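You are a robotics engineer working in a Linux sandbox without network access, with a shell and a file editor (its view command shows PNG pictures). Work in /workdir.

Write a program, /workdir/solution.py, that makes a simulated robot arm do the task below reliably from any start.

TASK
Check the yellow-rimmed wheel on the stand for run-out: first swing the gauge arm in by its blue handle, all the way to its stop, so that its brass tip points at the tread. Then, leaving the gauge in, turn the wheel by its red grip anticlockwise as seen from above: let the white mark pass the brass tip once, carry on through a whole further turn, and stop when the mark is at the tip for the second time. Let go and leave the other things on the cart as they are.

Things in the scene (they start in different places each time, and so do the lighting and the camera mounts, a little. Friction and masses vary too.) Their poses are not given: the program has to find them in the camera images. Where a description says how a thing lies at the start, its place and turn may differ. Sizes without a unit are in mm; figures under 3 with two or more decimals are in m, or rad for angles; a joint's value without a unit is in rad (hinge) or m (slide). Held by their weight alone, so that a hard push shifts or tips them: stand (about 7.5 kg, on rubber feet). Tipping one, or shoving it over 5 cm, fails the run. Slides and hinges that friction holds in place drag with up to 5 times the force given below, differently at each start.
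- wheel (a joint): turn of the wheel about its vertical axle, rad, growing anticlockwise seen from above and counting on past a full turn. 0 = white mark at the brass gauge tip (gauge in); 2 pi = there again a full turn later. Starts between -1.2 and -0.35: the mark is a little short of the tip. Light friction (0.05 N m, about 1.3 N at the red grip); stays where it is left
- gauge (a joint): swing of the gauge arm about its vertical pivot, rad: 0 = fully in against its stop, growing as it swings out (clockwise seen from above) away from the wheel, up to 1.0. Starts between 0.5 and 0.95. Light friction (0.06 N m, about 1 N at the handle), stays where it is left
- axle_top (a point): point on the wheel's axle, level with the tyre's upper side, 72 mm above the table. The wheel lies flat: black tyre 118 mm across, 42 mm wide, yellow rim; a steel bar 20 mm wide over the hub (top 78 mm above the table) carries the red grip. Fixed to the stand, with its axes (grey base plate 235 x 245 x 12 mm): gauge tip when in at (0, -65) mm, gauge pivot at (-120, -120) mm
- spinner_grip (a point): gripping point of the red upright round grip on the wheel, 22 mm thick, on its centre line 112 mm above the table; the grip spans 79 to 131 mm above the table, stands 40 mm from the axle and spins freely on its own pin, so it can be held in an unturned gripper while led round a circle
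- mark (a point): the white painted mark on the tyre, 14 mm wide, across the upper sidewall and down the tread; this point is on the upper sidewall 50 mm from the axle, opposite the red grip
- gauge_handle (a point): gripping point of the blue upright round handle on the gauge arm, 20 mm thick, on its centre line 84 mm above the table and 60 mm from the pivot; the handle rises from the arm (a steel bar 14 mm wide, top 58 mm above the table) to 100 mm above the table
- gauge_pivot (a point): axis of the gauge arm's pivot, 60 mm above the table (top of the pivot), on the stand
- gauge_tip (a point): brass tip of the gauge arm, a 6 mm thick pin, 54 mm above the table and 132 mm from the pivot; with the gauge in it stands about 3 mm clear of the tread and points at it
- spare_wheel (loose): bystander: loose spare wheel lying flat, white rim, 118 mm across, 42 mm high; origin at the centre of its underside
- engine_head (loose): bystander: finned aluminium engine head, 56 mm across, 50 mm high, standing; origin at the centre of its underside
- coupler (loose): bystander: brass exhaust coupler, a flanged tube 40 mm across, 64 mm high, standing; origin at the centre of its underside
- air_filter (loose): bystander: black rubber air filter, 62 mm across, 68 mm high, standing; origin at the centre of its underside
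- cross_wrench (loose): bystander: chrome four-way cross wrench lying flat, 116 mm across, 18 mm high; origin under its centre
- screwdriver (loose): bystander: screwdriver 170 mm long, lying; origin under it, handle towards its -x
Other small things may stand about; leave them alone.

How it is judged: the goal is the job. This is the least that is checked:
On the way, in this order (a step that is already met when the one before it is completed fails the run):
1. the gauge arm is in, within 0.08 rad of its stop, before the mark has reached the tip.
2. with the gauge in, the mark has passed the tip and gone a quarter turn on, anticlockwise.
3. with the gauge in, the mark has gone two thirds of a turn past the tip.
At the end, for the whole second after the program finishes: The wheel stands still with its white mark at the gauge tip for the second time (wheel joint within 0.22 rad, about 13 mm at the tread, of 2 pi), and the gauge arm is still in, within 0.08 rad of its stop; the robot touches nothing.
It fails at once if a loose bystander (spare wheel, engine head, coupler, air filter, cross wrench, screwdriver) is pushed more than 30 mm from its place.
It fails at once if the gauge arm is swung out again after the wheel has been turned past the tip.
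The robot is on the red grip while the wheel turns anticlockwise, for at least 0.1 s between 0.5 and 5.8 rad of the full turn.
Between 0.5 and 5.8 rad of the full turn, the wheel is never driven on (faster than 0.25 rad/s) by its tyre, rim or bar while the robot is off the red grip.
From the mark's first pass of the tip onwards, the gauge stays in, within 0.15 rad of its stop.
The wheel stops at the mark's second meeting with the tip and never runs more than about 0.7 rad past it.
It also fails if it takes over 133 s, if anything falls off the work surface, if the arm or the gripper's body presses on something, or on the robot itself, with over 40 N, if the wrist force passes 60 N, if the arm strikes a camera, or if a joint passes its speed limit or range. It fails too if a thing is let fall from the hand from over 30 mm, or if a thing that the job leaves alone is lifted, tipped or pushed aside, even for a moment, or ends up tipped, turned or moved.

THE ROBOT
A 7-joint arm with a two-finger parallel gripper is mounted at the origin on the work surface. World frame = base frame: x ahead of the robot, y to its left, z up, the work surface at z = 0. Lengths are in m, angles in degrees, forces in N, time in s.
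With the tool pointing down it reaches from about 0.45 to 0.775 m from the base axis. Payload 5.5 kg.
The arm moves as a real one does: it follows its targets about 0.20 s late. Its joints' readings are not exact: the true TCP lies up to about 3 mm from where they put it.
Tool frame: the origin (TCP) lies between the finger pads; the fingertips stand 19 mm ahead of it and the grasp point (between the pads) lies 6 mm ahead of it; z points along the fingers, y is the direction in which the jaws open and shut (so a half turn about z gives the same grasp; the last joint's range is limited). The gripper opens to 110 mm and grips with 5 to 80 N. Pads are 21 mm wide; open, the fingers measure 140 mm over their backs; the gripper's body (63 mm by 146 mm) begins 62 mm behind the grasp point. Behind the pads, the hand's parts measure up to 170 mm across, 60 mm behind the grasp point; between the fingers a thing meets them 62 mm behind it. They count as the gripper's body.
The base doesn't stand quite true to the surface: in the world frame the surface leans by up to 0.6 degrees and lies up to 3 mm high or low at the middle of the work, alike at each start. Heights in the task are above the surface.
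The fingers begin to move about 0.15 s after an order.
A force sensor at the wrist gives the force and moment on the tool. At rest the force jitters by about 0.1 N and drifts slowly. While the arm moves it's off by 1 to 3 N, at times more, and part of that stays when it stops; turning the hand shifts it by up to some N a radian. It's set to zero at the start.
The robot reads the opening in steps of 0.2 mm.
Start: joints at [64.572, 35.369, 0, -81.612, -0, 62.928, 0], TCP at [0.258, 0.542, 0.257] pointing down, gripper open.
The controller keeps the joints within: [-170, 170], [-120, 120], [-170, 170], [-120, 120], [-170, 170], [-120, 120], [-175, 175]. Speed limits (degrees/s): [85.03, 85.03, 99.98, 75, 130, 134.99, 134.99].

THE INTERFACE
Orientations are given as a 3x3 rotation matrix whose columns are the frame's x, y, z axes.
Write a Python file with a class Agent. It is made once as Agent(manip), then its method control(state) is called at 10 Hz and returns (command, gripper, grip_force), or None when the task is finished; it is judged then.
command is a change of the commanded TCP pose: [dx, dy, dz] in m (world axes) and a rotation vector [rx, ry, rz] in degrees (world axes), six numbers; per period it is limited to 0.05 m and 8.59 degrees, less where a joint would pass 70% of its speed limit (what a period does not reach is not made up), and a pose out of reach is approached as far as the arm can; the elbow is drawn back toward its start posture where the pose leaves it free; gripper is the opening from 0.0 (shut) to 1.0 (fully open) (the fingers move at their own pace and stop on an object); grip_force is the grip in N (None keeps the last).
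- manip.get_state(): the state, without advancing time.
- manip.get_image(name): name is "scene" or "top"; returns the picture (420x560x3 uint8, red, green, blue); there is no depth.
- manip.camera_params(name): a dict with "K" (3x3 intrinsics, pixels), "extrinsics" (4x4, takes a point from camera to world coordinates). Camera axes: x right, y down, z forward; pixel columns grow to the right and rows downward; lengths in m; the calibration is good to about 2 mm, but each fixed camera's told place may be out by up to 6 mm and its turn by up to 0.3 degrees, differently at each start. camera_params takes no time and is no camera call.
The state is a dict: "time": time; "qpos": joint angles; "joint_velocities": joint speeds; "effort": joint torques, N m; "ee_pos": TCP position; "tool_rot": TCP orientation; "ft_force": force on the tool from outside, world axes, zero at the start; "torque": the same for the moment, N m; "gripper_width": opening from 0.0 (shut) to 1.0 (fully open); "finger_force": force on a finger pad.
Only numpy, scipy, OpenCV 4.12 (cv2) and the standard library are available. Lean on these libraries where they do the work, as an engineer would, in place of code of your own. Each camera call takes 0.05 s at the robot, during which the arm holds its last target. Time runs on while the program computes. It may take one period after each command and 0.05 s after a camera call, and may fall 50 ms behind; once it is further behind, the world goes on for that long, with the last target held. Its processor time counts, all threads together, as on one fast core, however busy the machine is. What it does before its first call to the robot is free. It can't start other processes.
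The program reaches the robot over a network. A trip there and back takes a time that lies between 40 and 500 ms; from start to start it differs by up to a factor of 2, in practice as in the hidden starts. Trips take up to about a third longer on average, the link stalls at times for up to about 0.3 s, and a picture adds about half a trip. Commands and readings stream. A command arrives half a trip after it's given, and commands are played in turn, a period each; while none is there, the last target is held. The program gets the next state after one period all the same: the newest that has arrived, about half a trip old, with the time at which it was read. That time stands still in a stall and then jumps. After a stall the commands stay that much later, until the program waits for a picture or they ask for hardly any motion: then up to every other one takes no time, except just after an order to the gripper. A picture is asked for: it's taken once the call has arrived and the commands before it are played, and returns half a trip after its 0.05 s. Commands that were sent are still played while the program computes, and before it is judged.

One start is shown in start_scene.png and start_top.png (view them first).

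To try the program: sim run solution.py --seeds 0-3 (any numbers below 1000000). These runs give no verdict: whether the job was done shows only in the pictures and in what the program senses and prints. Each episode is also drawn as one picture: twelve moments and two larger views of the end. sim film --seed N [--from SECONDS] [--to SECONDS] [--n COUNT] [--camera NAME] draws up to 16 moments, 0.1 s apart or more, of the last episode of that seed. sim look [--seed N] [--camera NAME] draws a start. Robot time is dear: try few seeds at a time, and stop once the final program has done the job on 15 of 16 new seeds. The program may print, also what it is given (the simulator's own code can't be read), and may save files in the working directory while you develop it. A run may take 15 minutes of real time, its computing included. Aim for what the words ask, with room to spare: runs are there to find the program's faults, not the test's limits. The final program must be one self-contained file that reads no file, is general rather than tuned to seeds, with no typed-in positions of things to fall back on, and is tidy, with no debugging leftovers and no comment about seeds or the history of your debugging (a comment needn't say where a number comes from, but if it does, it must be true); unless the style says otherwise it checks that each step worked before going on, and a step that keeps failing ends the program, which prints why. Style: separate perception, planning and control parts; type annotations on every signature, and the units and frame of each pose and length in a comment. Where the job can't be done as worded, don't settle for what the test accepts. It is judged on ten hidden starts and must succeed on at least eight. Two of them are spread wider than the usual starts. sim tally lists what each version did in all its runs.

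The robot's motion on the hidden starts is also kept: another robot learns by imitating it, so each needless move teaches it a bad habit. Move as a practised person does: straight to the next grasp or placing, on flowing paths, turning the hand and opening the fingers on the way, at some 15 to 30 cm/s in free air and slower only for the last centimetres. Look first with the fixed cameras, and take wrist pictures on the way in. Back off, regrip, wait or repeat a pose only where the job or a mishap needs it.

View /workdir/start_scene.png

View /workdir/start_top.png

```bash
cd /workdir; ls -la; sim --help; sim run --help; sim look --help; sim film --help; nproc; python3 -V
```

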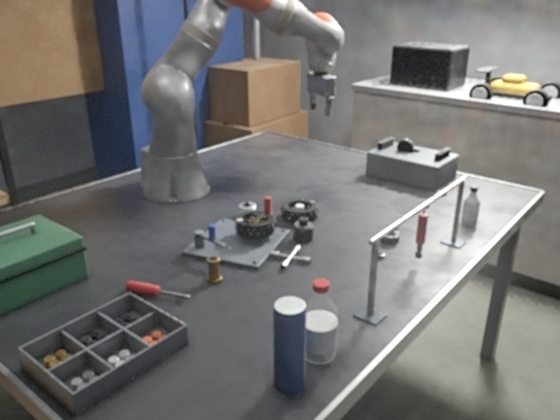

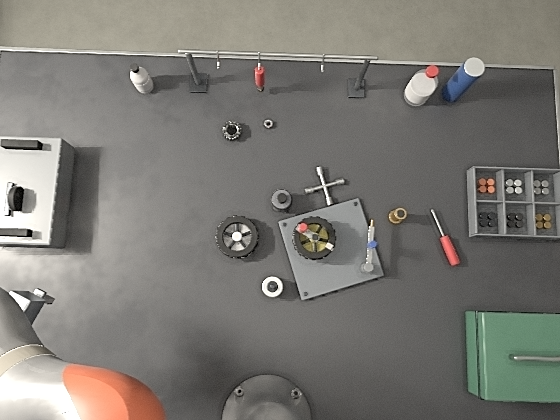

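```text
total 632
drwxr-xr-x  3 agent agent   4096 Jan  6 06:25 .
drwxr-xr-x 23 root  root    4096 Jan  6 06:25 ..
drwxr-xr-x  2 agent agent   4096 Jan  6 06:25 pics
-rw-r--r--  1 agent agent 307877 Jan  1  1970 start_scene.png
-rw-r--r--  1 agent agent 320670 Jan  1  1970 start_top.png
usage: sim [-h] {run,look,film,tally} ...

positional arguments:
  {run,look,film,tally}

options:
  -h, --help            show this help message and exit
usage: sim run [-h] [--seeds SEEDS] [--film] program

positional arguments:
  program

options:
  -h, --help     show this help message and exit
  --seeds SEEDS
  --film
usage: sim look [-h] [--seed SEED] [--camera CAMERA]

options:
  -h, --help       show this help message and exit
  --seed SEED
  --camera CAMERA
usage: sim film [-h] [--seed SEED] [--from START] [--to STOP] [--n N]
                [--camera CAMERA]

options:
  -h, --help       show this help message and exit
  --seed SEED
  --from START
  --to STOP
  --n N
  --camera CAMERA
4
Python 3.13.15
```

```bash
cd /workdir; sim look --seed 1; sim look --seed 2 --camera top; ls -la pics; sim tally
cat > probe.py <<'E'
import numpy as np, cv2, pickle, time, os
class Agent:
    def __init__(s, m):
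        s.m=m
    def control(s, st):
        d={'st':st}
        for n in ('top','scene'):
            d[n]=s.m.get_image(n); d[n+'_p']=s.m.camera_params(n)
            print(s.m.get_state()['time'])
        print(st, d['top_p'], d['scene_p'])
        os.makedirs('/workdir/data',exist_ok=True)
        pickle.dump(d,open('/workdir/data/p%d.pkl'%len(os.listdir('/workdir/data')),'wb'))
        return None
E
sim run probe.py --seeds 0; ls data
```

```text
picture: /workdir/pics/look_1.png
picture: /workdir/pics/look_2.png
total 616
drwxr-xr-x 2 agent agent   4096 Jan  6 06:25 .
drwxr-xr-x 3 agent agent   4096 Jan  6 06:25 ..
-rw-r--r-- 1 agent agent 299082 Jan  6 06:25 look_1.png
-rw-r--r-- 1 agent agent 315955 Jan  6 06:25 look_2.png
no runs yet
seed 0: ran (2.61 s)
  peaks (forces smoothed over 0.04 s; joint_speed as a share of its limit): {'wrist_N': 0.04, 'joint_speed': 0.0}
  printed:
    0.4333
    1.1167
    {'time': 0.0, 'qpos': array([ 6.45722751e+01,  3.53686557e+01,  1.29022837e-04, -8.16120625e+01,
           -5.02713775e-06,  6.29277332e+01,  1.27960728e-04]), 'joint_velocities': array([-0.07295481, -0.02264164, -0.05084889,  0.0143831 ,  0.03621483,
            0.1611981 ,  0.01631952]), 'effort': array([-4.62921457e-01, -6.01939275e+01, -6.42945583e-01,  2.47744336e+01,
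           -6.56424691e-01, -1.50973018e-02,  2.60360036e-02]), 'ee_pos': array([0.25762097, 0.54187448, 0.25651081]), 'tool_rot': array([[-4.29371975e-01, -9.03127476e-01,  6.84952475e-04],
           [-9.03126322e-01,  4.29372521e-01,  1.44356755e-03],
           [-1.59782529e-03,  1.22884153e-06, -9.99998723e-01]]), 'ft_force': array([0., 0., 0.]), 'torque': array([-0.00154132, -0.00099698, -0.00231839]), 'finger_force': 0.0, 'gripper_width': 1.0009773755656108} {'K': array([[495.11195212,   0.        , 280.76545076],
           [  0.        , 495.11195212, 210.58854596],
           [  0.        ,   0.        ,   1.        ]]), 'extrinsics': array([[-0.00728429, -0.98502693,  0.1722466 ,  0.34345082],
           [-0.99997139,  0.00682444, -0.00326175, -0.02995561],
           [ 0.00203743, -0.17226544, -0.98504846,  1.39439193],
           [ 0.        ,  0.        ,  0.        ,  1.        ]])} {'K': array([[517.59453492,   0.        , 286.20157151],
           [  0.        , 517.59453492, 210.24490716],
           [  0.        ,   0.        ,   1.        ]]), 'extrinsics': array([[ 0.78986326,  0.23389657, -0.56692894,  1.44380029],
           [ 0.61326217, -0.30884817,  0.7269954 , -1.15110732],
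           [-0.00505323, -0.92190303, -0.38738775,  0.6951012 ],
           [ 0.        ,  0.        ,  0.        ,  1.        ]])}
1 run
p0.pkl
```

```bash
cd /workdir; sed -i '/print(st, /d' probe.py; sim run probe.py --seeds 1-11 | grep -v peaks | tr '\n' ' '
cat > view.py <<'E'
import pickle,cv2,numpy as np,sys
def proj(p,P):
    T=np.linalg.inv(P['extrinsics']);q=P['K']@(T[:3,:3]@p+T[:3,3]);return q[:2]/q[2]
for cam in('top','scene'):
    ims=[]
    for i in range(12):
        d=pickle.load(open(f'data/p{i}.pkl','rb'))
        u,v=proj(np.array([.6,0,.05]),d[cam+'_p']).astype(int)
        im=d[cam][v-85:v+85,u-130:u+130]
        ims.append(cv2.resize(im,None,fx=2,fy=2,interpolation=cv2.INTER_CUBIC))
    cv2.imwrite(f'pics/all_{cam}.png',np.vstack([np.hstack(ims[k:k+3]) for k in range(0,12,3)])[...,::-1])
E
python3 view.py
```

View /workdir/pics/all_top.png

View /workdir/pics/all_scene.png

```text
seed 1: ran (2.98 s)   printed:     0.5417     1.4417 seed 2: ran (2.56 s)   printed:     0.4333     1.0583 seed 3: ran (2.38 s)   printed:     0.3667     0.8833 seed 4: ran (2.78 s)   printed:     0.55     1.1917 seed 5: ran (2.68 s)   printed:     0.5167     1.1667 seed 6: ran (2.58 s)   printed:     0.4583     0.95 seed 7: ran (2.33 s)   printed:     0.35     0.8833 seed 8: ran (3.02 s)   printed:     0.6333     1.4667 seed 9: ran (2.82 s)   printed:     0.525     1.2583 seed 10: ran (2.44 s)   printed:     0.4083     0.9083 seed 11: ran (2.39 s)   printed:     0.4     0.9333 11 run
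```

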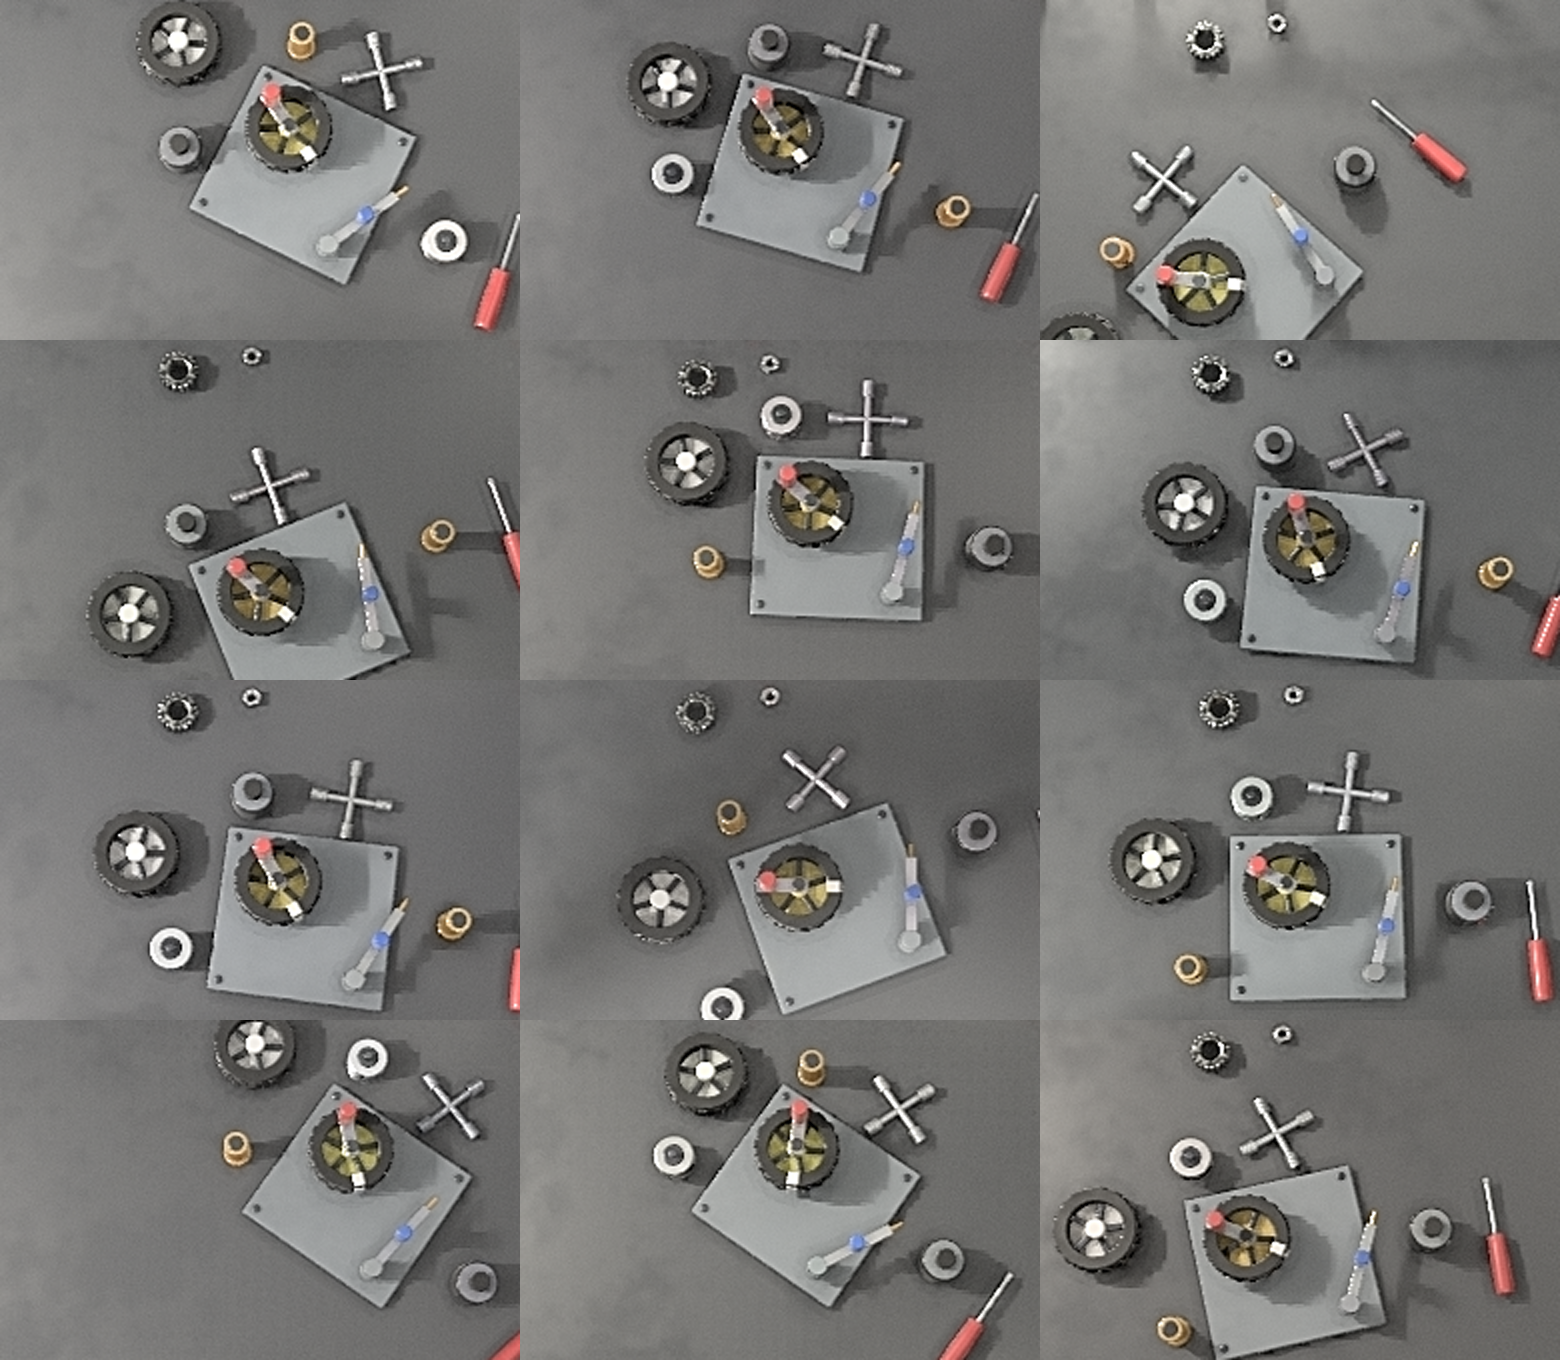

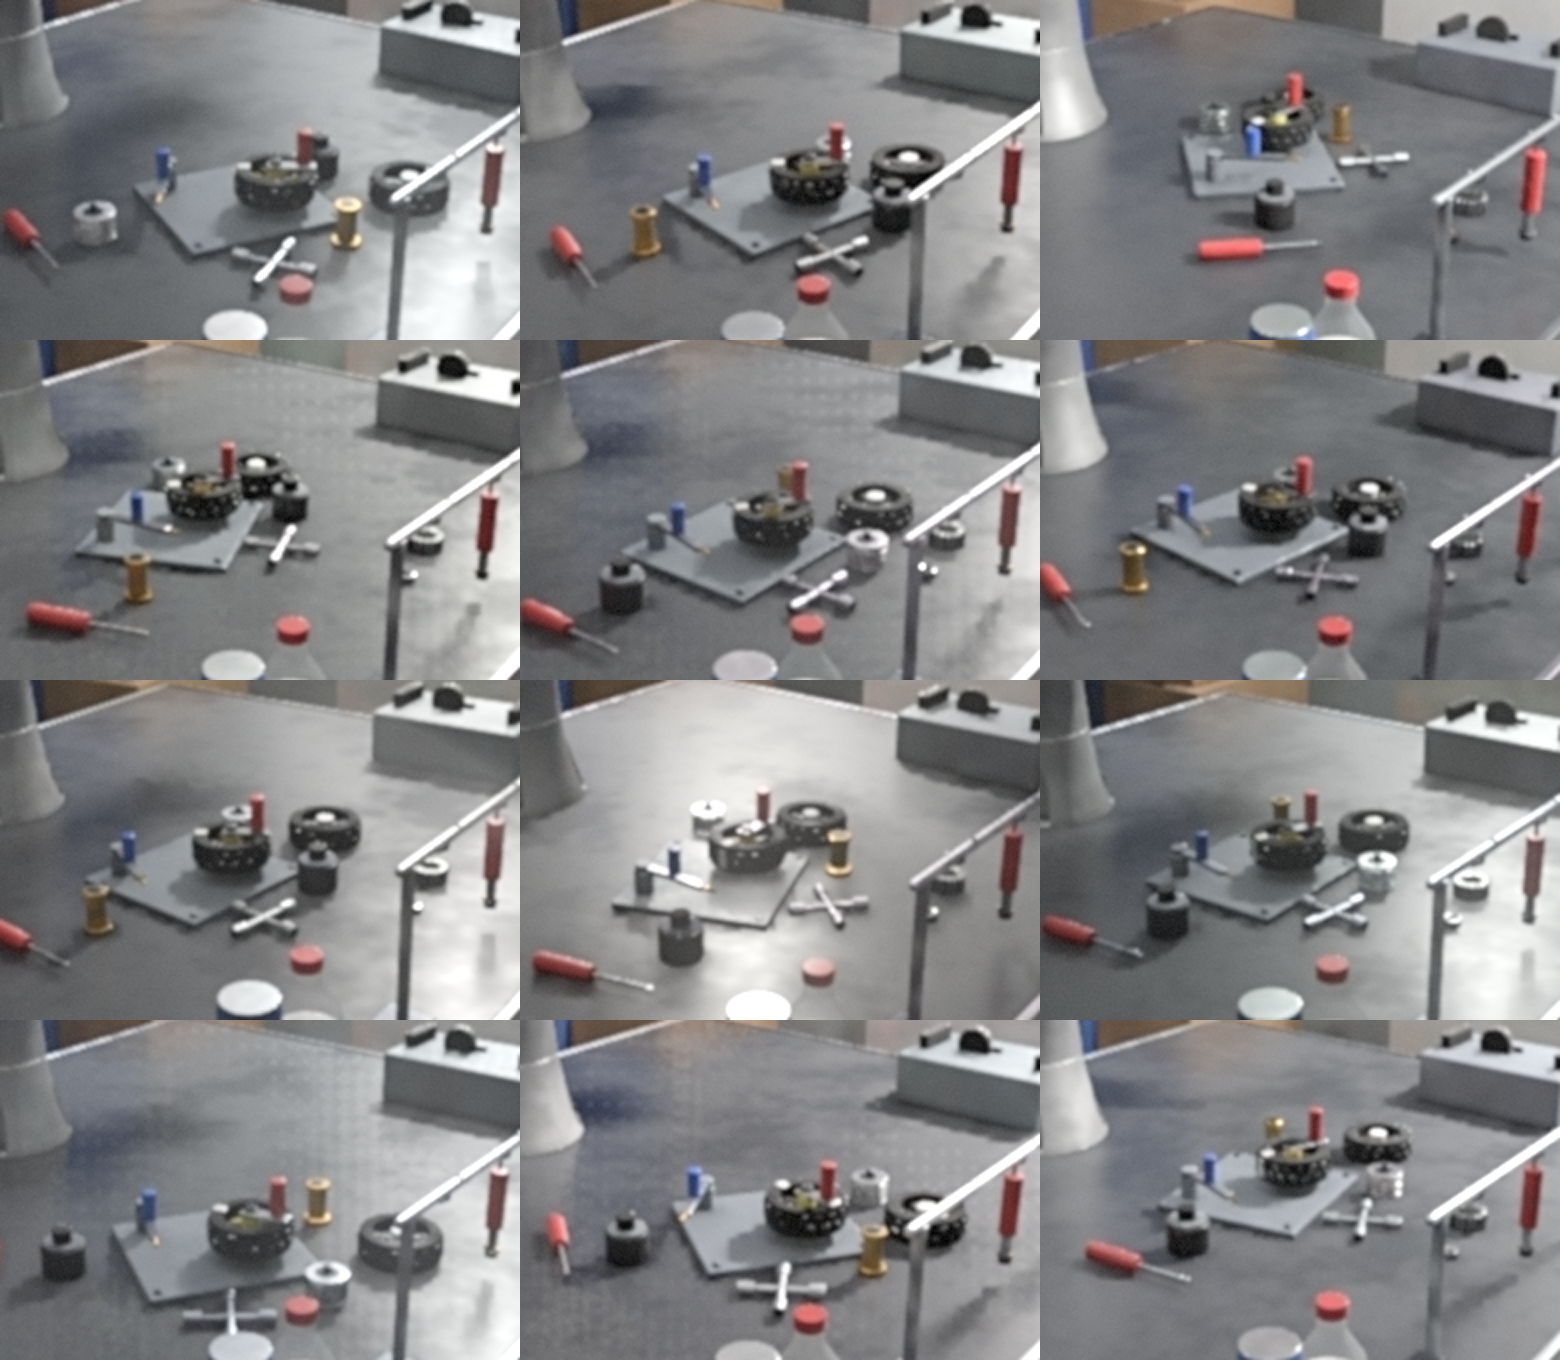

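```bash
cd /workdir; cat > view2.py <<'E'
import pickle,cv2,numpy as np,sys
ims=[]
for i,(cx,cy) in zip([0,2,7,10],[(305,170),(1245-1040,270),(835-520,905-680),(805-520,1190-1020)]):
    d=pickle.load(open(f'data/p{i}.pkl','rb'));P=d['top_p']
    T=np.linalg.inv(P['extrinsics']);q=P['K']@(T[:3,:3]@[.6,0,.05]+T[:3,3]);u,v=(q[:2]/q[2]).astype(int)
    u=u-130+cx//2;v=v-85+cy//2
    ims.append(cv2.resize(d['top'][v-60:v+60,u-65:u+65],None,fx=6,fy=6,interpolation=cv2.INTER_NEAREST))
cv2.imwrite('pics/z.png',np.vstack([np.hstack(ims[:2]),np.hstack(ims[2:])])[...,::-1])
ims=[pickle.load(open(f'data/p{i}.pkl','rb'))['top'] for i in range(12)]
cv2.imwrite('pics/z2.png',np.vstack([np.hstack(ims[k:k+3]) for k in range(0,12,3)])[...,::-1])
for i in range(12):
    d=pickle.load(open(f'data/p{i}.pkl','rb'));print(d['top_p']['extrinsics'][:3,3].round(3),d['top_p']['K'][[0,0,1],[0,2,2]].round(1),d['st']['ee_pos'].round(3))
E
python3 view2.py
```

View /workdir/pics/z.png

View /workdir/pics/z2.png

```text
[ 0.343 -0.03   1.394] [495.1 280.8 210.6] [0.258 0.542 0.257]
[ 0.338 -0.002  1.421] [495.1 280.8 210.6] [0.258 0.542 0.257]
[ 0.326 -0.019  1.416] [495.1 280.8 210.6] [0.258 0.542 0.257]
[ 0.351 -0.019  1.422] [495.1 280.8 210.6] [0.258 0.542 0.257]
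[ 0.327 -0.032  1.419] [495.1 280.8 210.6] [0.258 0.542 0.257]
[ 0.336 -0.008  1.407] [495.1 280.8 210.6] [0.258 0.542 0.257]
[ 0.323 -0.029  1.4  ] [495.1 280.8 210.6] [0.258 0.542 0.257]
[ 0.363 -0.034  1.409] [495.1 280.8 210.6] [0.258 0.542 0.257]
[ 0.358 -0.011  1.411] [495.1 280.8 210.6] [0.258 0.542 0.257]
[ 0.363 -0.029  1.426] [495.1 280.8 210.6] [0.258 0.542 0.257]
[ 0.333 -0.028  1.426] [495.1 280.8 210.6] [0.258 0.542 0.257]
[ 0.337 -0.02   1.42 ] [495.1 280.8 210.6] [0.258 0.542 0.257]
```

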